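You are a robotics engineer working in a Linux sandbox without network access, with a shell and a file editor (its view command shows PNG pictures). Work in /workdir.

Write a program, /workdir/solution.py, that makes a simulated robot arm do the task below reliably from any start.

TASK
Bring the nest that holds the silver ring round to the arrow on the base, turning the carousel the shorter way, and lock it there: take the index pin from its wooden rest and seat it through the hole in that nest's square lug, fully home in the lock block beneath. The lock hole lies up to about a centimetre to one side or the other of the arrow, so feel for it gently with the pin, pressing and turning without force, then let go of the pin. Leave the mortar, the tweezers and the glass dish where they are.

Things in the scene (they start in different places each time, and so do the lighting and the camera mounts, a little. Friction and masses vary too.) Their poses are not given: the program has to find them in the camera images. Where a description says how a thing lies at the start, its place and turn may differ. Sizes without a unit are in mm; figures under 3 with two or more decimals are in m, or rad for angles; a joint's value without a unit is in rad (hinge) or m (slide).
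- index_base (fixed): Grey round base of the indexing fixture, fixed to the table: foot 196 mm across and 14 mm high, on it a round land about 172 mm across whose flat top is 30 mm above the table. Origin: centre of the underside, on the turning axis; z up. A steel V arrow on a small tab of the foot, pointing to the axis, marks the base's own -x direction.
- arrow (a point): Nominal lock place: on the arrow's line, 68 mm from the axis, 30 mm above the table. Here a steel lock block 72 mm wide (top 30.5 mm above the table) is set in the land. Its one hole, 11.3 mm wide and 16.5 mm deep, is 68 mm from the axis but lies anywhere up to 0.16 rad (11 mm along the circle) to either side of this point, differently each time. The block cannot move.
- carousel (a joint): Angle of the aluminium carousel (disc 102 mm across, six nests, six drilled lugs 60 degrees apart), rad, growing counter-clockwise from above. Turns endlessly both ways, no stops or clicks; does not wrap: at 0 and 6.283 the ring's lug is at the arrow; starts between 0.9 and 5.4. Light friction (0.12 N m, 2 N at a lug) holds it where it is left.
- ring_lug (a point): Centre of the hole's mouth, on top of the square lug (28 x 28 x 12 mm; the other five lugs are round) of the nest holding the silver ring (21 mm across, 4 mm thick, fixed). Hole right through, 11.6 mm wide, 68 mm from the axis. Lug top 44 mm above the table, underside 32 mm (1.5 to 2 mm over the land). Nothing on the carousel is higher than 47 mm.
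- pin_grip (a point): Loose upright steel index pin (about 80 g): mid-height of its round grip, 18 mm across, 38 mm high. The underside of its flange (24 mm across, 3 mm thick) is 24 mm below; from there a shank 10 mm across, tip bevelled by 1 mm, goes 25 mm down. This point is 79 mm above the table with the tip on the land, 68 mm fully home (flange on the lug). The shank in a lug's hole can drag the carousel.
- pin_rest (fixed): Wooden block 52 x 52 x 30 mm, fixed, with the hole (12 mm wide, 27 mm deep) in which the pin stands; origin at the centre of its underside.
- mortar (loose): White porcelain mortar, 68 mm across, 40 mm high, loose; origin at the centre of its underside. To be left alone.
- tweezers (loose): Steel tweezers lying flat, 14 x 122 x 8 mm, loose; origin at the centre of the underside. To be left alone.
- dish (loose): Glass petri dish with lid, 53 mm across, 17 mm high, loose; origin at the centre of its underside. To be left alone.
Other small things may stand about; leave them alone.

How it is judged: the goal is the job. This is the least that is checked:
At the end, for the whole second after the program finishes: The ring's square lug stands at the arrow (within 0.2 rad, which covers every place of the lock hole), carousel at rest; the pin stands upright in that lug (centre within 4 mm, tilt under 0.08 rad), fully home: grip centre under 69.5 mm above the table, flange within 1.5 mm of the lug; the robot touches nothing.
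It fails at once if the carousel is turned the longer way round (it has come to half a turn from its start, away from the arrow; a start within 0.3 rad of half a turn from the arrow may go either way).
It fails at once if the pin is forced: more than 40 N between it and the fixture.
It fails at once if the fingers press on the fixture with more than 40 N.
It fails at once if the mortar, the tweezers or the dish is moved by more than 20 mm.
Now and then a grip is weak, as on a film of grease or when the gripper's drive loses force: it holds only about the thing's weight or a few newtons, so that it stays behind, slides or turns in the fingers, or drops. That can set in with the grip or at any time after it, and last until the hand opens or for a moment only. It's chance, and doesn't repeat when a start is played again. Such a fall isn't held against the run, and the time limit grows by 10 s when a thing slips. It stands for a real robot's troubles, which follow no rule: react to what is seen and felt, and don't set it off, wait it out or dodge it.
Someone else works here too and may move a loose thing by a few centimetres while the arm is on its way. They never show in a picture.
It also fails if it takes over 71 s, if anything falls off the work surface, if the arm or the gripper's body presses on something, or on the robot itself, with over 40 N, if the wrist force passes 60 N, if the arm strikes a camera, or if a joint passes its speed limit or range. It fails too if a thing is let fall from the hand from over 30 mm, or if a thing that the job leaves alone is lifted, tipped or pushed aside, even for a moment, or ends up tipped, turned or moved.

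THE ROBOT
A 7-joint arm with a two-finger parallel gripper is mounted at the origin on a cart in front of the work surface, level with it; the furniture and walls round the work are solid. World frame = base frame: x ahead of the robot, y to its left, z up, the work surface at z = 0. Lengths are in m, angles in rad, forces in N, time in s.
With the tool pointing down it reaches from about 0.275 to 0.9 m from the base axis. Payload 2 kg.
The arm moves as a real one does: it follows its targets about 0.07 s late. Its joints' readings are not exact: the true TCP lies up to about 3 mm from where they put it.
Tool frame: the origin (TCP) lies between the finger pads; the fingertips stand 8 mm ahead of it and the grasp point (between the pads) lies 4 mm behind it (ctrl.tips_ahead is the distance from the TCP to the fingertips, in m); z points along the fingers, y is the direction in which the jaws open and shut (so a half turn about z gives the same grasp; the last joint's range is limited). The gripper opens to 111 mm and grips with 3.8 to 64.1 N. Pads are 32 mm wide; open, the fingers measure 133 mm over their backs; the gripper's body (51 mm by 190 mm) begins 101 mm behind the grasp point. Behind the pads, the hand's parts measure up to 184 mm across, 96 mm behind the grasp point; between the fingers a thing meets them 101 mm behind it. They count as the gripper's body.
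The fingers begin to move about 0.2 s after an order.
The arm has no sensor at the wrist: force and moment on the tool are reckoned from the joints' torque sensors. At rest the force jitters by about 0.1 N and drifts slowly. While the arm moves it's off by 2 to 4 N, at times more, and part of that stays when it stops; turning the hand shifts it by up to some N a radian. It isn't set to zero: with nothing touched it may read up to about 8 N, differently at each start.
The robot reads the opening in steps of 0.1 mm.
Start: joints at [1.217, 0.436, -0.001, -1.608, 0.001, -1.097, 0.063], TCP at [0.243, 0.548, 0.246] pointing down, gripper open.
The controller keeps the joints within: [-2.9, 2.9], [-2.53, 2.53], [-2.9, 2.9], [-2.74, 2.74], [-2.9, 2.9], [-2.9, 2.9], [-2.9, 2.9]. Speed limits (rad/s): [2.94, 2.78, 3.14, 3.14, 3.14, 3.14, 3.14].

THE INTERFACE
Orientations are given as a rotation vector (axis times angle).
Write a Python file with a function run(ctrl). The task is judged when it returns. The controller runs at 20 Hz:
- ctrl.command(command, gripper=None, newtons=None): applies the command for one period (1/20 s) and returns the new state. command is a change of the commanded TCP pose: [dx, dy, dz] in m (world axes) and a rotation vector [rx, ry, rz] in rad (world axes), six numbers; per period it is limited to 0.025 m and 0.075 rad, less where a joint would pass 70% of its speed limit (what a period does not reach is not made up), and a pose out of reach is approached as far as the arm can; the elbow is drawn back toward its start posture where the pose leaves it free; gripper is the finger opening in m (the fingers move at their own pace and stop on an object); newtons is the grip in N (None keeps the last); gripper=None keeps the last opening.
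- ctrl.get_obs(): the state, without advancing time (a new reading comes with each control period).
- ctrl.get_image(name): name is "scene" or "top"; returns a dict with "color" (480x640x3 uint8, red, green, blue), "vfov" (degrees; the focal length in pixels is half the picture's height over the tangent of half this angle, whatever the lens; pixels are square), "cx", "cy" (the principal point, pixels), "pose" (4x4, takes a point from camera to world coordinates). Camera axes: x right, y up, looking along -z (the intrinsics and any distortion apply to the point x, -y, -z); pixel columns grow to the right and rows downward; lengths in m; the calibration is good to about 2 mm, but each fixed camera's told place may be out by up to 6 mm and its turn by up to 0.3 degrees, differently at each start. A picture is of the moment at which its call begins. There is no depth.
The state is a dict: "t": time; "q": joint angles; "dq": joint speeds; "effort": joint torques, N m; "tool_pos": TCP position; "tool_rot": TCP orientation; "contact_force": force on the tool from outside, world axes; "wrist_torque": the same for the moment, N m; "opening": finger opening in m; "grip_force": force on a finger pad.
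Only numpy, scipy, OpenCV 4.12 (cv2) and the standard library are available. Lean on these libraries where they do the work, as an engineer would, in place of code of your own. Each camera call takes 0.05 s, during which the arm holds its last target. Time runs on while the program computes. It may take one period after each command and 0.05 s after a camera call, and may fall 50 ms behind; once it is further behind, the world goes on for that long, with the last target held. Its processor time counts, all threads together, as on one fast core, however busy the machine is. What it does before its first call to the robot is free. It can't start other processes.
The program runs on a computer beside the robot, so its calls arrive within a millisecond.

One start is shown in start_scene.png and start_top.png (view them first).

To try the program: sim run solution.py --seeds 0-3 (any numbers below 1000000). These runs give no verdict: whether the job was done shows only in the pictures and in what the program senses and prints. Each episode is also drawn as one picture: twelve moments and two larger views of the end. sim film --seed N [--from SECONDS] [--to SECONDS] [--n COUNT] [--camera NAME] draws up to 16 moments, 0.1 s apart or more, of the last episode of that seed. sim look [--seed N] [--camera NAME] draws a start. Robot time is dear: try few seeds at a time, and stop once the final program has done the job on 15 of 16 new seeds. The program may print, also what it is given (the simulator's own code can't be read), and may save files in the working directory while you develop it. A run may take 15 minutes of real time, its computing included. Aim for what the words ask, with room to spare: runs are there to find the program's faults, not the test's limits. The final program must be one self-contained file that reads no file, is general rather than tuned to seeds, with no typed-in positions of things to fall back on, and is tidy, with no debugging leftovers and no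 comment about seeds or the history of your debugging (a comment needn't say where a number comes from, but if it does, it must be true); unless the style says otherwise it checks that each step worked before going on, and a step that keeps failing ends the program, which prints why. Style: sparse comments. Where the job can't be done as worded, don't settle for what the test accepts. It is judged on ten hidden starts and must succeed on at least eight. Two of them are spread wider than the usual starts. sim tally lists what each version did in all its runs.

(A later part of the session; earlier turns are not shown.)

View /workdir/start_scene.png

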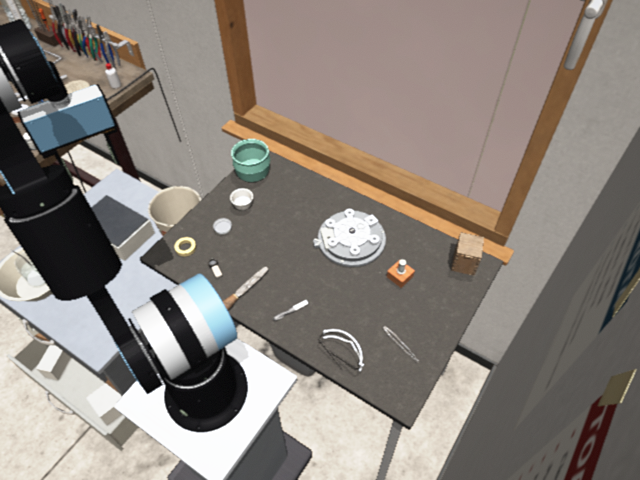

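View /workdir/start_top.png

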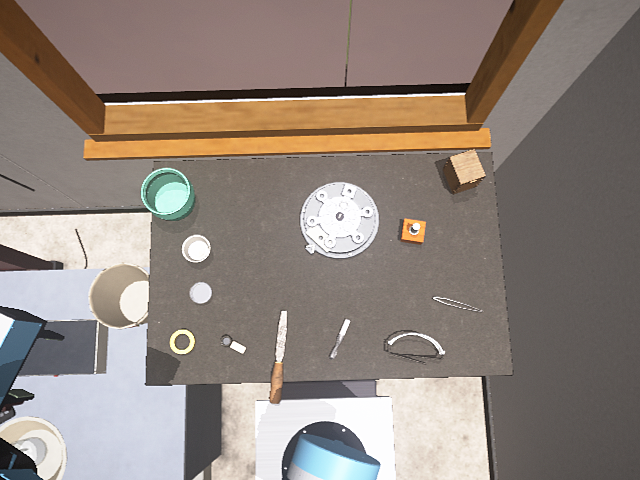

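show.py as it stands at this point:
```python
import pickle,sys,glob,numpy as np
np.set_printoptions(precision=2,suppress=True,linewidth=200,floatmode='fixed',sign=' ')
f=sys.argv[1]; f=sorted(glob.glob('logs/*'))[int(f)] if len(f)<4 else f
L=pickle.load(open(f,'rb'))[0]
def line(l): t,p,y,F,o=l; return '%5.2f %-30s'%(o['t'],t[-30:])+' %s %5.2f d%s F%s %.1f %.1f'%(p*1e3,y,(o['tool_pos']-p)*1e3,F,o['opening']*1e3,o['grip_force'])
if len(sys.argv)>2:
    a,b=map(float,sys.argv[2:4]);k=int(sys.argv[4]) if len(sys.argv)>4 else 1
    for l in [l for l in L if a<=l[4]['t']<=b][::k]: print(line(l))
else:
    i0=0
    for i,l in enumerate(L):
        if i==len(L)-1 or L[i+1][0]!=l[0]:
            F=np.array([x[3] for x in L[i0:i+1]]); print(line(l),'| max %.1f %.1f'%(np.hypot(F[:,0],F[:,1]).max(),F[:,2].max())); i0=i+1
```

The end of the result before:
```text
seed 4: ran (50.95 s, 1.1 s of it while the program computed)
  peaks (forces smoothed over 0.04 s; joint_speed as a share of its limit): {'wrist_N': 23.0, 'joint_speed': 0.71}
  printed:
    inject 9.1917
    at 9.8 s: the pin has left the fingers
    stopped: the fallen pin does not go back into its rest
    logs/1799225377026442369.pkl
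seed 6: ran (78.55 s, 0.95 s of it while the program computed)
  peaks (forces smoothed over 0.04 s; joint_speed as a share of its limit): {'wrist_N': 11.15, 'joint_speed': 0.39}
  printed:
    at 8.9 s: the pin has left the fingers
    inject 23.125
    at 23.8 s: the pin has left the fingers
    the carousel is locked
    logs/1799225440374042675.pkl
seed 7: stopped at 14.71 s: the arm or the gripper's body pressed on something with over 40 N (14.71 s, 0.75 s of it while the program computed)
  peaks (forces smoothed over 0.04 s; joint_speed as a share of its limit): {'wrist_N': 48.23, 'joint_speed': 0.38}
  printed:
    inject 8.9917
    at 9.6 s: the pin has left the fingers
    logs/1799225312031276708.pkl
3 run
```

```bash
cd /workdir; python3 show.py logs/1799225377026442369.pkl | grep -v "tare\|pinch" | cut -c1-150; echo; python3 show.py logs/1799225440374042675.pkl | grep -v "tare\|pinch"| cut -c1-150; echo;  python3 show.py logs/1799225312031276708.pkl 12 15 4; sim film --seed 7 --from 13 --to 14.7 --n 4;  sim film --seed 4 --from 15 --to 30 --n 9
```

```text
 0.64 lock.fetch.take_pin.wait       [ 243.18  548.00  245.76]  1.15 d[-0.00 -0.00  0.00] F[-0.04  0.05  0.04] 111.1 0.0 | max 0.1 0.0
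 1.99 lock.fetch.take_pin.move       [ 494.82  369.53  117.00]  0.54 d[ 1.95 -5.89 -1.40] F[ 0.21  1.12 -0.65] 50.0 0.0 | max 1.2 1.2
 2.24 ock.fetch.take_pin.settle.wait [ 494.82  369.53  117.00]  0.54 d[-0.36  2.38  1.84] F[ 0.09  1.28  0.20] 50.0 0.0 | max 1.3 0.4
 3.09 lock.fetch.take_pin.move       [ 494.82  369.53   43.00]  0.54 d[-0.53 -0.34 -0.84] F[ 0.10  0.64  0.24] 50.0 0.0 | max 1.4 1.7
 4.29 fetch.take_pin.grasp.open.wait [ 494.82  369.53   43.00]  0.54 d[ 0.23  0.50  0.72] F[ 0.18  0.08 -0.08] 44.8 0.0 | max 0.2 -0.0
 5.84 lock.fetch.take_pin.grasp.move [ 494.82  369.53   43.00]  2.11 d[ 0.90  0.27  0.90] F[ 1.02 -1.20 -0.90] 50.0 0.0 | max 1.6 0.4
 8.04 lock.fetch.take_pin.grasp.wait [ 501.16  373.32   43.00]  2.11 d[-1.10 -0.49  0.49] F[ 0.81 -0.23  6.42] 17.4 25.0 | max 0.8 7.5
 8.89 lock.fetch.take_pin.move       [ 501.16  373.32  107.00]  2.11 d[ 0.70  0.74  1.81] F[ 0.21 -0.67 -0.12] 17.4 25.0 | max 3.9 6.2
 9.84 lock.fetch.enter_lug.move      [ 550.14  186.28  107.00]  2.11 d[-4.08 14.79  0.22] F[ 0.50  0.00  0.85] 14.8 0.0 | max 1.0 1.9
10.24 lock.fetch_again.open.wait     [ 550.14  186.28  107.00]  2.11 d[-0.76  2.77  0.94] F[ 0.19 -0.21  0.77] 43.3 0.0 | max 0.6 1.0
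12.04 lock.fetch_again.move          [ 243.18  548.00  245.76]  1.15 d[-3.72  2.35 -0.47] F[-0.70  0.71  0.46] 50.0 0.0 | max 1.2 2.4
13.00 lock.fetch_again.stand_up.wait [ 243.18  548.00  245.76]  1.15 d[ 0.22  0.24  0.62] F[-0.57  0.77  0.77] 50.0 0.0 | max 1.0 0.8
14.55 lock.fetch_again.stand_up.move [ 542.68  216.50  107.00]  1.81 d[ 1.12 -4.79 -2.35] F[ 0.51 -3.49 -1.57] 34.0 0.0 | max 3.5 2.4
14.80 tch_again.stand_up.settle.wait [ 542.68  216.50  107.00]  1.81 d[-1.29  4.21  3.42] F[ 0.46 -3.67 -0.75] 34.0 0.0 | max 3.7 -0.7
17.65 ock.fetch_again.stand_up.press [ 542.68  216.50   17.00]  1.81 d[ 0.84 -3.01  0.59] F[ 0.25  0.38 -0.02] 34.0 0.0 | max 1.0 0.4
18.30 ock.fetch_again.stand_up.press [ 542.68  216.50   14.98]  1.81 d[ 0.88 -2.87 -0.44] F[-2.14  0.35  4.98] 34.0 10.8 | max 2.2 5.0
18.40 lock.fetch_again.stand_up.move [ 542.68  216.50   15.54]  1.81 d[ 0.88 -2.87 -0.99] F[-2.04  0.31  4.92] 34.0 10.7 | max 2.3 4.9
19.05 lock.fetch_again.stand_up.wait [ 542.68  216.50   15.54]  1.81 d[ 1.58 -2.17 -1.01] F[-1.94  0.99  4.01] 17.3 40.6 | max 2.8 6.8
24.35 lock.fetch_again.stand_up.move [ 504.94  368.25  105.67] -0.93 d[ 1.43 -5.03 -4.93] F[  3.92  -7.15 -15.18] 17.4 24.9 | max 8.2 4.1
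24.60 tch_again.stand_up.settle.wait [ 504.94  368.25  105.67] -0.93 d[ 0.57 -1.37 -0.70] F[  3.96  -7.11 -14.69] 17.4 24.9 | max 8.5 -14.5
25.10 lock.fetch_again.stand_up.move [ 504.94  368.25   86.67] -0.93 d[ 0.40 -3.12 -2.74] F[  3.80  -7.12 -14.89] 17.4 24.9 | max 8.1 -14.0
26.05 ock.fetch_again.stand_up.press [ 504.94  368.25   82.31] -0.93 d[ 0.86 -2.70 -1.29] F[-3.89  4.94  7.57] 17.4 25.0 | max 6.3 7.6
26.25 etch_again.stand_up.probe.move [ 506.73  365.84   83.02] -0.93 d[-0.71 -0.77 -1.92] F[-2.36  3.88  4.77] 17.4 24.9 | max 6.3 7.6
26.75 tch_again.stand_up.probe.press [ 506.73  365.84   82.26] -0.93 d[ 0.30 -2.70 -1.17] F[-2.56  2.62  4.36] 17.4 24.9 | max 3.7 4.4
26.95 etch_again.stand_up.probe.move [ 503.15  370.65   83.02] -0.93 d[ 3.12 -6.56 -2.08] F[-4.10  4.46  8.76] 17.4 25.0 | max 6.1 8.8
27.70 tch_again.stand_up.probe.press [ 503.15  370.65   80.98] -0.93 d[ 1.01 -3.85 -1.11] F[-2.14  1.93  3.14] 17.4 25.0 | max 2.9 3.1
27.90 etch_again.stand_up.probe.move [ 501.96  367.90   83.02] -0.93 d[ 2.14 -1.50 -3.02] F[ 0.58  0.42 -0.50] 17.4 25.0 | max 2.6 2.8
28.70 tch_again.stand_up.probe.press [ 501.96  367.90   80.74] -0.93 d[ 1.74 -2.36 -0.71] F[-1.69  2.15  3.36] 17.4 25.0 | max 2.8 3.5
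28.90 etch_again.stand_up.probe.move [ 503.75  365.49   83.02] -0.93 d[ 0.02 -0.69 -2.84] F[ 0.22 -0.58 -1.16] 17.4 25.0 | max 2.4 2.9
29.50 tch_again.stand_up.probe.press [ 503.75  365.49   81.51] -0.93 d[ 0.16 -3.16 -1.31] F[-2.29  1.78  3.75] 17.4 25.0 | max 3.1 4.0
29.70 etch_again.stand_up.probe.move [ 507.92  368.59   83.02] -0.93 d[-2.83 -6.11 -2.69] F[-0.27 -1.18 -0.62] 17.4 25.0 | max 2.5 3.1
30.25 tch_again.stand_up.probe.press [ 507.92  368.59   82.01] -0.93 d[ 1.36 -3.06 -1.81] F[-1.48  1.99  3.99] 17.4 25.0 | max 2.6 4.3
30.45 etch_again.stand_up.probe.move [ 506.13  371.00   83.02] -0.93 d[ 2.73 -4.99 -2.93] F[-1.68  2.87  5.06] 17.4 25.0 | max 3.3 5.1
32.10 tch_again.stand_up.probe.press [ 506.13  371.00   80.05] -0.93 d[ 1.01 -2.42 -0.58] F[-1.97  2.12  3.00] 17.4 25.0 | max 2.9 3.0
32.35 etch_again.stand_up.probe.move [ 508.53  363.43   83.02] -0.93 d[-1.04  2.28 -3.05] F[ 2.91 -3.11 -6.72] 17.4 25.0 | max 4.3 2.5
33.00 tch_again.stand_up.probe.press [ 508.53  363.43   81.30] -0.93 d[ 0.86 -3.24 -1.51] F[-3.64  5.00  6.91] 17.4 25.0 | max 6.2 6.9
33.25 etch_again.stand_up.probe.move [ 501.36  373.06   83.02] -0.93 d[ 5.97 -9.66 -3.55] F[-3.19  3.99  7.42] 17.4 25.0 | max 6.1 8.0
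34.05 tch_again.stand_up.probe.press [ 501.36  373.06   80.77] -0.93 d[ 0.68 -2.79 -1.69] F[-2.68  2.91  4.43] 17.4 25.0 | max 4.3 4.7
34.25 etch_again.stand_up.probe.move [ 500.17  370.30   83.02] -0.93 d[ 1.85 -0.54 -3.46] F[ 0.24 -0.39 -1.00] 17.4 25.0 | max 3.9 4.2
35.05 tch_again.stand_up.probe.press [ 500.17  370.30   80.82] -0.93 d[ 0.91 -3.07 -1.43] F[-3.46  4.93  6.80] 17.4 25.0 | max 6.1 6.8
35.30 etch_again.stand_up.probe.move [ 505.55  363.08   83.02] -0.93 d[-2.95  1.14 -2.64] F[-0.01  0.02  0.14] 17.4 25.0 | max 5.9 6.6
35.90 tch_again.stand_up.probe.press [ 505.55  363.08   81.76] -0.93 d[ 1.51 -3.56 -2.11] F[-1.41  2.04  3.67] 17.4 25.0 | max 3.7 4.5
36.10 etch_again.stand_up.probe.move [ 509.71  366.19   83.02] -0.93 d[-2.72 -5.95 -3.09] F[ 0.02 -0.09  0.17] 17.4 25.0 | max 2.4 3.3
36.75 tch_again.stand_up.probe.press [ 509.71  366.19   81.51] -0.93 d[ 0.37 -2.55 -1.83] F[-1.89  3.08  3.58] 17.4 25.0 | max 4.0 4.4
37.00 etch_again.stand_up.probe.move [ 504.34  373.41   83.02] -0.93 d[ 4.37 -7.84 -3.48] F[-2.65  3.52  5.62] 17.4 25.0 | max 4.4 5.6
37.80 tch_again.stand_up.probe.press [ 504.34  373.41   80.54] -0.93 d[ 0.60 -2.48 -1.51] F[-3.05  3.47  5.60] 17.4 25.0 | max 4.7 5.6
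38.00 etch_again.stand_up.probe.move [ 498.38  372.71   83.02] -0.93 d[ 5.41 -1.76 -3.72] F[ 0.27 -0.14 -0.41] 17.4 25.0 | max 4.5 5.3
38.75 tch_again.stand_up.probe.press [ 498.38  372.71   81.06] -0.93 d[ 0.89 -2.79 -1.73] F[-3.45  3.92  5.99] 17.4 25.0 | max 5.2 6.1
39.05 etch_again.stand_up.probe.move [ 507.34  360.68   83.02] -0.93 d[-2.33  1.26 -2.15] F[-0.88  0.84  1.96] 17.4 25.0 | max 5.7 6.5
39.70 tch_again.stand_up.probe.press [ 507.34  360.68   81.51] -0.93 d[ 1.15 -3.22 -1.96] F[-1.72  2.59  4.61] 17.4 25.0 | max 3.1 4.6
39.90 etch_again.stand_up.probe.move [ 511.51  363.78   83.02] -0.93 d[-2.79 -5.73 -3.14] F[ 0.44 -0.30 -0.58] 17.4 25.0 | max 3.0 4.2
40.55 tch_again.stand_up.probe.press [ 511.51  363.78   81.51] -0.93 d[ 0.34 -2.48 -1.84] F[-2.00  3.43  3.74] 17.4 25.0 | max 4.5 4.6
40.85 etch_again.stand_up.probe.move [ 502.54  375.81   83.02] -0.93 d[ 5.14 -8.80 -3.52] F[-1.82  2.71  3.87] 17.4 25.0 | max 5.5 7.2
41.70 tch_again.stand_up.probe.press [ 502.54  375.81   80.27] -0.93 d[ 0.61 -2.49 -1.72] F[-2.87  3.43  4.67] 17.4 25.0 | max 4.5 4.7
41.95 etch_again.stand_up.probe.move [ 500.77  365.14   83.02] -0.93 d[ 1.95  3.17 -3.29] F[-0.14  0.27  0.59] 17.4 25.0 | max 4.6 4.8
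42.65 tch_again.stand_up.probe.press [ 500.77  365.14   81.30] -0.93 d[ 0.86 -3.47 -1.84] F[-3.22  3.35  6.28] 17.4 25.0 | max 4.6 6.3
42.90 etch_again.stand_up.probe.move [ 509.11  371.35   83.02] -0.93 d[-2.60 -6.39 -2.50] F[-0.17  0.11  0.34] 17.4 25.0 | max 4.6 6.3
43.70 tch_again.stand_up.probe.press [ 509.11  371.35   80.82] -0.93 d[ 0.55 -2.51 -1.33] F[-3.43  5.39  6.68] 17.4 25.0 | max 6.5 6.7
43.95 etch_again.stand_up.probe.move [ 510.32  361.03   83.02] -0.93 d[-0.71  2.95 -3.11] F[ 0.17 -0.35 -0.51] 17.4 25.0 | max 6.3 6.6
44.75 tch_again.stand_up.probe.press [ 510.32  361.03   80.85] -0.93 d[ 0.66 -3.34 -1.48] F[-3.81  4.00  7.87] 17.4 25.0 | max 5.7 7.9
45.05 etch_again.stand_up.probe.move [ 499.57  375.46   83.02] -0.93 d[ 5.43 -8.33 -3.51] F[-0.86  1.21  2.64] 17.4 25.0 | max 5.4 7.6
45.80 tch_again.stand_up.probe.press [ 499.57  375.46   81.00] -0.93 d[ 0.78 -2.74 -2.02] F[-2.40  2.92  4.14] 17.6 25.0 | max 3.8 4.1
46.05 etch_again.stand_up.probe.move [ 498.98  367.55   83.02] -0.93 d[ 1.28  1.77 -2.99] F[-0.01  0.08  0.47] 17.4 25.0 | max 3.7 4.1
46.80 tch_again.stand_up.probe.press [ 498.98  367.55   80.83] -0.93 d[ 0.78 -3.20 -1.48] F[-3.72  5.10  7.70] 17.6 25.0 | max 6.5 7.8
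47.00 etch_again.stand_up.probe.move [ 502.57  362.74   83.02] -0.93 d[-2.50  0.92 -3.10] F[-0.23  0.14  0.23] 17.6 25.0 | max 6.2 7.5
47.65 tch_again.stand_up.probe.press [ 502.57  362.74   81.29] -0.93 d[ 0.66 -2.76 -1.82] F[-2.68  4.12  5.55] 17.6 25.0 | max 4.9 5.6
47.90 etch_again.stand_up.probe.move [ 510.90  368.94   83.02] -0.93 d[-2.58 -7.94 -2.92] F[-0.27  0.38  0.88] 17.6 25.0 | max 4.9 5.5
48.65 tch_again.stand_up.probe.press [ 510.90  368.94   80.80] -0.93 d[ 0.55 -2.75 -1.41] F[-2.71  4.38  6.15] 17.6 25.0 | max 5.5 6.5
48.85 etch_again.stand_up.probe.move [ 507.32  373.76   83.02] -0.93 d[ 3.75 -7.09 -3.53] F[-1.82  2.64  4.13] 17.6 25.0 | max 4.9 5.7
49.65 tch_again.stand_up.probe.press [ 507.32  373.76   80.79] -0.93 d[ 0.55 -2.65 -1.52] F[-3.55  3.64  5.75] 17.6 25.0 | max 5.2 5.9

 0.58 lock.fetch.take_pin.wait       [ 243.18  548.00  245.76]  1.15 d[ 0.00 -0.00 -0.01] F[-0.10 -0.03  0.09] 111.1 0.0 | max 0.1 0.1
 3.48 lock.fetch.take_pin.move       [ 528.40 -277.26  117.00] -1.69 d[-3.07 -3.40 -0.95] F[-1.56 -2.55  0.29] 50.0 0.0 | max 3.3 1.7
 3.73 ock.fetch.take_pin.settle.wait [ 528.40 -277.26  117.00] -1.69 d[ 1.42  2.89  2.24] F[-1.49 -3.08 -0.05] 50.0 0.0 | max 3.5 -0.0
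 4.58 lock.fetch.take_pin.move       [ 528.40 -277.26   43.00] -1.69 d[-0.90  0.54 -0.87] F[-1.69 -2.87  0.13] 50.0 0.0 | max 3.6 1.6
 5.78 fetch.take_pin.grasp.open.wait [ 528.40 -277.26   43.00] -1.69 d[ 0.39  0.40  0.74] F[-0.15  0.16  0.04] 44.8 0.0 | max 0.4 0.0
 7.33 lock.fetch.take_pin.grasp.move [ 528.40 -277.26   43.00] -0.12 d[ 0.24 -0.23  1.04] F[ 1.16  1.09  1.17] 50.0 0.0 | max 2.5 1.2
 8.43 lock.fetch.take_pin.grasp.wait [ 528.40 -277.26   43.00] -0.12 d[ 0.33  0.42  0.72] F[-0.09  0.20  0.46] 17.8 6.5 | max 0.3 0.7
 8.93 lock.fetch.take_pin.move       [ 528.40 -277.26   83.73] -0.12 d[ 0.65  0.25 -5.49] F[ 0.48  1.03  0.52] 14.8 1.7 | max 1.1 0.5
 9.33 lock.fetch_again.open.wait     [ 528.40 -277.26   83.73] -0.12 d[-0.24  0.73 -0.09] F[ 0.75  0.29 -1.13] 43.3 0.0 | max 1.4 0.5
12.23 lock.fetch_again.move          [ 243.18  548.00  245.76]  1.15 d[-4.41  1.75 -2.97] F[-0.43  2.21 -1.36] 50.0 0.0 | max 2.8 0.2
12.72 etch_again.fetch.take_pin.wait [ 243.18  548.00  245.76]  1.15 d[ 1.49 -0.70  1.84] F[ 0.15  1.31 -0.33] 50.0 0.0 | max 1.3 -0.3
15.62 etch_again.fetch.take_pin.move [ 528.40 -277.26  117.00] -1.69 d[-2.04 -2.69 -1.09] F[-1.64 -0.02 -0.85] 50.0 0.0 | max 3.0 0.2
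15.88 ain.fetch.take_pin.settle.wait [ 528.40 -277.26  117.00] -1.69 d[ 1.55  3.02  2.25] F[-0.55 -0.44 -1.43] 50.0 0.0 | max 1.8 -0.8
17.68 etch_again.fetch.take_pin.move [ 528.40 -277.26   43.00] -1.69 d[-2.40 -2.33 -3.06] F[-1.18 -0.35 -1.62] 50.0 0.0 | max 1.9 0.8
18.88 fetch.take_pin.grasp.open.wait [ 528.40 -277.26   43.00] -1.69 d[-1.31 -2.60 -1.51] F[-0.13  0.00 -0.02] 44.8 0.0 | max 0.2 0.1
20.43 gain.fetch.take_pin.grasp.move [ 528.40 -277.26   43.00] -0.12 d[-1.32 -3.26 -1.28] F[ 0.77  0.90  1.52] 50.0 0.0 | max 1.9 2.1
21.98 gain.fetch.take_pin.grasp.wait [ 528.65 -275.11   43.00] -0.12 d[-1.41 -2.92 -1.55] F[ 0.30 -0.09 -1.21] 17.4 25.0 | max 0.3 -1.0
22.82 etch_again.fetch.take_pin.move [ 528.65 -275.11  107.00] -0.12 d[-0.56 -3.07 -0.37] F[ 0.94  1.31 -1.82] 17.4 25.0 | max 2.4 -1.3
23.77 tch_again.fetch.enter_lug.move [595.37 -99.04 107.00] -0.12 d[ -6.52 -15.24  -1.37] F[ 0.45  0.25 -0.55] 14.8 0.0 | max 1.6 0.9
24.18 lock.fetch_again.open.wait     [595.37 -99.04 107.00] -0.12 d[-2.17 -4.94 -1.50] F[ 0.85  0.42 -0.70] 43.3 0.0 | max 2.1 -0.7
26.57 lock.fetch_again.move          [ 243.18  548.00  245.76]  1.15 d[-5.84 -1.27 -3.67] F[-0.27  1.96 -0.57] 50.0 0.0 | max 2.4 0.7
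27.20 lock.fetch_again.stand_up.wait [ 243.18  548.00  245.76]  1.15 d[ 0.09 -3.43 -0.87] F[ 0.05  1.60 -0.21] 50.0 0.0 | max 1.6 -0.2
29.50 lock.fetch_again.stand_up.move [ 593.35 -125.60  107.00]  1.13 d[-3.35 -4.57 -4.22] F[ 1.21  4.57 -3.19] 34.0 0.0 | max 5.0 1.1
29.75 tch_again.stand_up.settle.wait [ 593.35 -125.60  107.00]  1.13 d[-1.06 -0.75 -0.25] F[ 0.93  4.80 -2.60] 34.0 0.0 | max 5.5 -2.6
31.65 ock.fetch_again.stand_up.press [ 593.35 -125.60   17.00]  1.13 d[-1.32 -2.65  1.49] F[-0.17 -0.95  1.19] 34.0 0.5 | max 1.5 1.4
32.40 ock.fetch_again.stand_up.press [ 593.35 -125.60   14.48]  1.13 d[-1.50 -3.07 -0.81] F[-2.44 -2.43  6.40] 34.0 3.8 | max 3.4 6.4
32.50 lock.fetch_again.stand_up.move [ 593.35 -125.60   14.67]  1.13 d[-1.51 -3.04 -0.93] F[-1.83 -2.16  4.77] 34.0 3.2 | max 3.3 5.9
33.15 lock.fetch_again.stand_up.wait [ 593.35 -125.60   14.67]  1.13 d[-1.21 -2.37 -1.16] F[-1.35 -1.12  3.86] 17.4 28.0 | max 4.5 6.0
38.75 lock.fetch_again.stand_up.move [ 531.58 -269.49  105.67] -2.05 d[-1.94 -2.58 -4.22] F[-4.40  0.96  4.74] 17.2 25.0 | max 5.6 5.6
39.00 tch_again.stand_up.settle.wait [ 531.58 -269.49  105.67] -2.05 d[-0.35 -2.74  0.26] F[-4.85  0.83  5.24] 17.2 25.0 | max 4.9 5.2
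39.50 lock.fetch_again.stand_up.move [ 531.58 -269.49   86.67] -2.05 d[-1.62 -2.58 -1.31] F[-5.15  1.04  4.72] 17.2 25.0 | max 5.3 5.6
41.25 ock.fetch_again.stand_up.press [ 531.58 -269.49   76.25] -2.05 d[-1.47 -2.92 -0.56] F[-1.44 -3.80  4.53] 17.2 25.0 | max 4.1 4.5
41.45 etch_again.stand_up.probe.move [ 532.96 -266.83   77.69] -2.05 d[-2.57 -4.52 -1.81] F[ 0.24 -0.67  0.46] 17.2 25.0 | max 4.1 4.5
42.05 tch_again.stand_up.probe.press [ 532.96 -266.83   76.41] -2.05 d[-1.27 -2.76 -0.98] F[-1.52 -2.62  3.58] 17.2 25.0 | max 3.0 3.6
42.25 etch_again.stand_up.probe.move [ 530.19 -272.16   77.69] -2.05 d[ 1.07  1.61 -1.98] F[-0.67 -0.87  2.05] 17.2 25.0 | max 2.8 3.5
42.80 tch_again.stand_up.probe.press [ 530.19 -272.16   76.66] -2.05 d[-1.58 -2.81 -0.95] F[-2.08 -3.77  4.11] 17.2 25.0 | max 4.3 4.1
43.00 etch_again.stand_up.probe.move [ 533.19 -272.02   77.69] -2.05 d[-4.00 -2.56 -1.81] F[-0.62 -1.26  1.07] 17.2 25.0 | max 4.2 3.8
43.60 tch_again.stand_up.probe.press [ 533.19 -272.02   76.42] -2.05 d[-1.33 -2.81 -0.73] F[-1.72 -2.93  3.77] 17.2 25.0 | max 3.6 4.0
43.80 etch_again.stand_up.probe.move [ 534.57 -269.36   77.69] -2.05 d[-2.40 -4.57 -1.84] F[ 0.49  0.08 -0.21] 17.2 25.0 | max 3.1 3.4
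44.40 tch_again.stand_up.probe.press [ 534.57 -269.36   76.41] -2.05 d[-1.23 -2.78 -0.78] F[-1.59 -2.83  3.40] 17.2 25.0 | max 3.4 3.5
44.60 etch_again.stand_up.probe.move [ 529.97 -266.96   77.69] -2.05 d[ 2.47 -4.79 -1.86] F[ 0.50 -0.96  0.94] 17.2 25.0 | max 2.9 3.0
45.20 tch_again.stand_up.probe.press [ 529.97 -266.96   76.42] -2.05 d[-1.35 -2.67 -0.83] F[-2.49 -3.91  5.29] 17.2 25.0 | max 4.6 5.3
45.40 etch_again.stand_up.probe.move [ 528.58 -269.63   77.69] -2.05 d[-0.07 -0.40 -1.92] F[-1.61 -1.79  3.15] 17.2 25.0 | max 4.8 5.5
45.95 tch_again.stand_up.probe.press [ 528.58 -269.63   76.89] -2.05 d[-1.10 -2.65 -0.96] F[-1.58 -2.41  3.11] 17.2 25.0 | max 3.0 3.2
46.20 etch_again.stand_up.probe.move [ 534.35 -264.17   77.69] -2.05 d[-4.63 -5.42 -1.64] F[ 1.50  3.25 -4.99] 17.2 25.0 | max 3.6 2.9
46.85 tch_again.stand_up.probe.press [ 534.35 -264.17   75.93] -2.05 d[-1.10 -2.71 -0.76] F[-1.74 -4.09  4.99] 17.2 25.0 | max 4.4 5.0
47.10 etch_again.stand_up.probe.move [ 528.81 -274.82   77.69] -2.05 d[ 2.04  3.75 -2.47] F[-1.34 -4.63  5.64] 17.2 25.0 | max 6.1 7.1
47.90 tch_again.stand_up.probe.press [ 528.81 -274.82   75.65] -2.05 d[-2.00 -2.74 -0.44] F[-3.42 -3.06  4.13] 17.2 25.0 | max 4.6 4.1
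48.10 etch_again.stand_up.probe.move [ 531.81 -274.69   77.69] -2.05 d[-3.45 -2.54 -2.35] F[-1.05 -0.00 -0.34] 17.2 25.0 | max 4.5 3.9
48.85 tch_again.stand_up.probe.press [ 531.81 -274.69   75.68] -2.05 d[-0.71 -2.97 -0.46] F[-1.50 -4.17  5.14] 17.2 25.0 | max 4.4 5.1
49.10 etch_again.stand_up.probe.move [ 535.96 -266.70   77.69] -2.05 d[-5.40 -7.45 -2.33] F[ 1.25  1.22 -1.76] 17.2 25.0 | max 4.1 4.9
49.95 tch_again.stand_up.probe.press [ 535.96 -266.70   74.95] -2.05 d[-1.87 -3.16  0.09] F[-2.45 -4.05  5.30] 17.2 25.0 | max 4.7 5.3
50.15 etch_again.stand_up.probe.move [ 531.35 -264.30   77.69] -2.05 d[ 2.40 -5.14 -2.48] F[ 0.50 -1.13  1.07] 17.2 25.0 | max 4.5 5.1
51.50 tch_again.stand_up.probe.press [ 531.35 -264.30   71.69] -2.05 d[-1.43 -2.60 -1.14] F[ 0.05  0.62 -0.14] 17.2 25.0 | max 0.8 0.2
51.90 ock.fetch_again.stand_up.press [ 531.35 -264.30   65.69] -2.05 d[-1.42 -2.64 -0.72] F[-0.36  0.64  0.07] 17.2 25.0 | max 0.8 0.2
52.25 fetch_again.stand_up.open.wait [ 531.35 -264.30   65.69] -2.05 d[-1.40 -2.74 -1.79] F[-0.58 -0.16  0.88] 37.7 0.0 | max 0.8 1.0
52.90 lock.fetch_again.stand_up.move [ 531.35 -264.30  120.00] -2.05 d[-0.18 -2.37  0.22] F[-0.80 -0.44  1.60] 40.0 0.0 | max 0.9 1.7
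52.95 etch_again.fetch.take_pin.wait [ 531.35 -264.30  120.00] -2.05 d[-0.29 -2.32  0.44] F[-0.77 -0.13  0.65] 40.0 0.0 | max 0.8 0.6
54.75 etch_again.fetch.take_pin.move [ 528.65 -275.11  117.00] -1.69 d[-4.23 -7.67 -1.09] F[ 1.71 -4.36 -3.38] 50.0 0.0 | max 4.7 2.4
55.00 ain.fetch.take_pin.settle.wait [ 528.65 -275.11  117.00] -1.69 d[-0.69 -0.28 -1.62] F[ 1.36 -4.51 -3.35] 50.0 0.0 | max 5.2 -3.3
55.85 etch_again.fetch.take_pin.move [ 528.65 -275.11   43.00] -1.69 d[-2.40 -1.98 -3.21] F[ 1.14 -4.14 -3.83] 50.0 0.0 | max 5.1 -2.4
57.15 fetch.take_pin.grasp.open.wait [ 528.11 -275.05   43.00] -1.69 d[-1.30 -2.68 -1.69] F[-0.09  0.11  0.02] 44.8 0.0 | max 1.1 7.4
58.70 gain.fetch.take_pin.grasp.move [ 528.11 -275.05   43.00] -0.12 d[-2.11 -2.70 -2.74] F[ 1.96  0.83 -0.49] 50.0 0.0 | max 2.7 0.5
59.80 gain.fetch.take_pin.grasp.wait [ 528.11 -275.05   43.00] -0.12 d[-1.31 -2.56 -1.48] F[-0.00  0.57  2.00] 17.4 25.0 | max 0.6 2.0
60.65 etch_again.fetch.take_pin.move [ 528.11 -275.05  107.00] -0.12 d[-0.55 -3.12 -0.36] F[ 0.73  0.35 -0.71] 17.4 25.0 | max 1.2 1.6
62.15 tch_again.fetch.enter_lug.move [627.09 -13.84 107.00] -0.12 d[-1.40  0.58 -2.30] F[ 0.56 -0.15 -1.12] 17.4 25.0 | max 1.6 0.8
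62.20 tch_again.fetch.enter_lug.wait [627.09 -13.84 107.00] -0.12 d[-1.49 -0.26 -2.19] F[ 0.72 -0.05 -1.27] 17.8 4.0 | max 0.7 -1.3
62.90 tch_again.fetch.enter_lug.move [627.09 -13.84  85.00] -0.12 d[-1.84 -2.61 -1.91] F[-0.27 -0.55  0.14] 17.8 4.0 | max 1.0 1.2
65.00 ch_again.fetch.enter_lug.press [626.90 -13.75  73.90] -0.12 d[-1.23 -2.62 -1.15] F[-0.93  0.47  0.50] 17.8 4.0 | max 1.2 0.9
65.05 etch.enter_lug.touch_down.wait [626.90 -13.75  73.90] -0.12 d[-1.25 -2.61 -1.44] F[-0.90  0.46  0.55] 17.8 4.0 | max 1.0 0.6
66.60 tch.enter_lug.touch_down.press [626.56 -13.75  65.78] -0.12 d[-0.39 -2.72 -0.21] F[-1.99  0.47 11.72] 17.8 6.3 | max 2.0 11.7
66.65 etch.enter_lug.touch_down.wait [626.56 -13.75  65.78] -0.12 d[-0.34 -2.72 -0.20] F[-2.13  0.59 12.46] 17.3 29.3 | max 2.2 12.5
66.75 etch.enter_lug.touch_down.move [626.56 -13.75  67.57] -0.12 d[-0.34 -2.72 -1.95] F[-1.92  0.27  9.03] 17.3 29.1 | max 2.1 11.1
71.55 lock.turn_carousel.swing       [ 498.51   27.51   67.57]  2.64 d[-0.33 -2.36 -1.14] F[ 0.79  1.82 -0.03] 17.4 28.0 | max 3.5 5.9
72.10 lock.feel_for_hole.press       [ 498.51   27.51   67.03]  2.64 d[-0.67 -2.43 -0.97] F[-0.40  0.88  8.33] 17.4 28.6 | max 1.1 9.8
73.50 lock.feel_for_hole.swing       [ 496.04   23.04   64.63]  2.70 d[-0.76 -2.66 -1.20] F[ 1.34  0.85  2.31] 17.4 28.1 | max 3.8 7.6
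73.55 lock.seat.wait                 [ 496.04   23.04   64.63]  2.70 d[-1.61 -2.59 -1.61] F[-1.10  1.44  0.78] 17.8 4.6 | max 1.8 0.8
75.70 lock.seat.press                [ 495.14   23.94   55.66]  2.70 d[-0.56 -2.80 -0.92] F[-1.93 -0.05  8.63] 17.8 7.0 | max 2.1 8.6
75.80 lock.seat.move                 [ 495.14   23.94   55.96]  2.70 d[-0.54 -2.80 -1.23] F[-2.12 -0.22  7.30] 17.8 7.0 | max 2.1 8.5
76.15 lock.seat.open.wait            [ 495.14   23.94   55.96]  2.70 d[-2.32 -2.40 -1.87] F[-3.68  0.64 -0.17] 44.8 0.0 | max 3.8 6.2
77.25 lock.seat.move                 [ 495.14   23.94  140.00]  2.70 d[-0.65 -2.50 -0.68] F[-4.04 -0.07 -0.18] 50.0 0.0 | max 5.1 0.1

12.04 lock.fetch_again.move          [ 254.02  530.65  242.49]  1.10 d[  9.55 -17.28  -1.88] F[ 0.26  0.73 -0.66] 50.0 0.0
12.24 lock.fetch_again.move          [ 243.18  548.00  245.76]  1.15 d[-3.68  1.74 -0.84] F[ 0.26  0.79 -0.82] 50.0 0.0
13.20 lock.fetch_again.stand_up.move [ 240.48  540.27  243.78]  1.15 d[ 1.92  6.80  2.69] F[ 0.21  1.25  0.89] 50.0 0.0
13.40 lock.fetch_again.stand_up.move [ 221.08  484.83  229.57]  1.14 d[  7.29  23.48   3.90] F[ 0.25  1.36 -0.34] 34.4 0.0
13.60 lock.fetch_again.stand_up.move [ 195.81  412.63  211.07]  1.12 d[  7.65  22.75   6.19] F[ 0.53  1.24 -1.18] 34.0 0.0
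13.80 lock.fetch_again.stand_up.move [ 170.54  340.44  192.57]  1.10 d[  7.70  22.93   6.51] F[ 0.63  1.74 -0.05] 34.0 0.0
14.00 lock.fetch_again.stand_up.move [ 145.28  268.24  174.07]  1.09 d[  7.76  23.00   6.54] F[ 1.02  1.98 -1.53] 34.0 0.0
14.20 lock.fetch_again.stand_up.move [ 120.01  196.05  155.57]  1.07 d[  7.87  23.15   6.64] F[ 0.67  2.09 -0.84] 34.0 0.0
14.40 lock.fetch_again.stand_up.move [  94.75  123.85  137.06]  1.05 d[  8.04  23.36   6.70] F[ 1.38  2.30 -1.26] 34.0 0.0
14.60 lock.fetch_again.stand_up.move [  69.64   52.13  118.68]  1.04 d[  7.76  23.93   6.76] F[ 1.64  2.66 -2.99] 34.0 0.0
picture: /workdir/pics/part_5_7.png
picture: /workdir/pics/part_6_4.png
```

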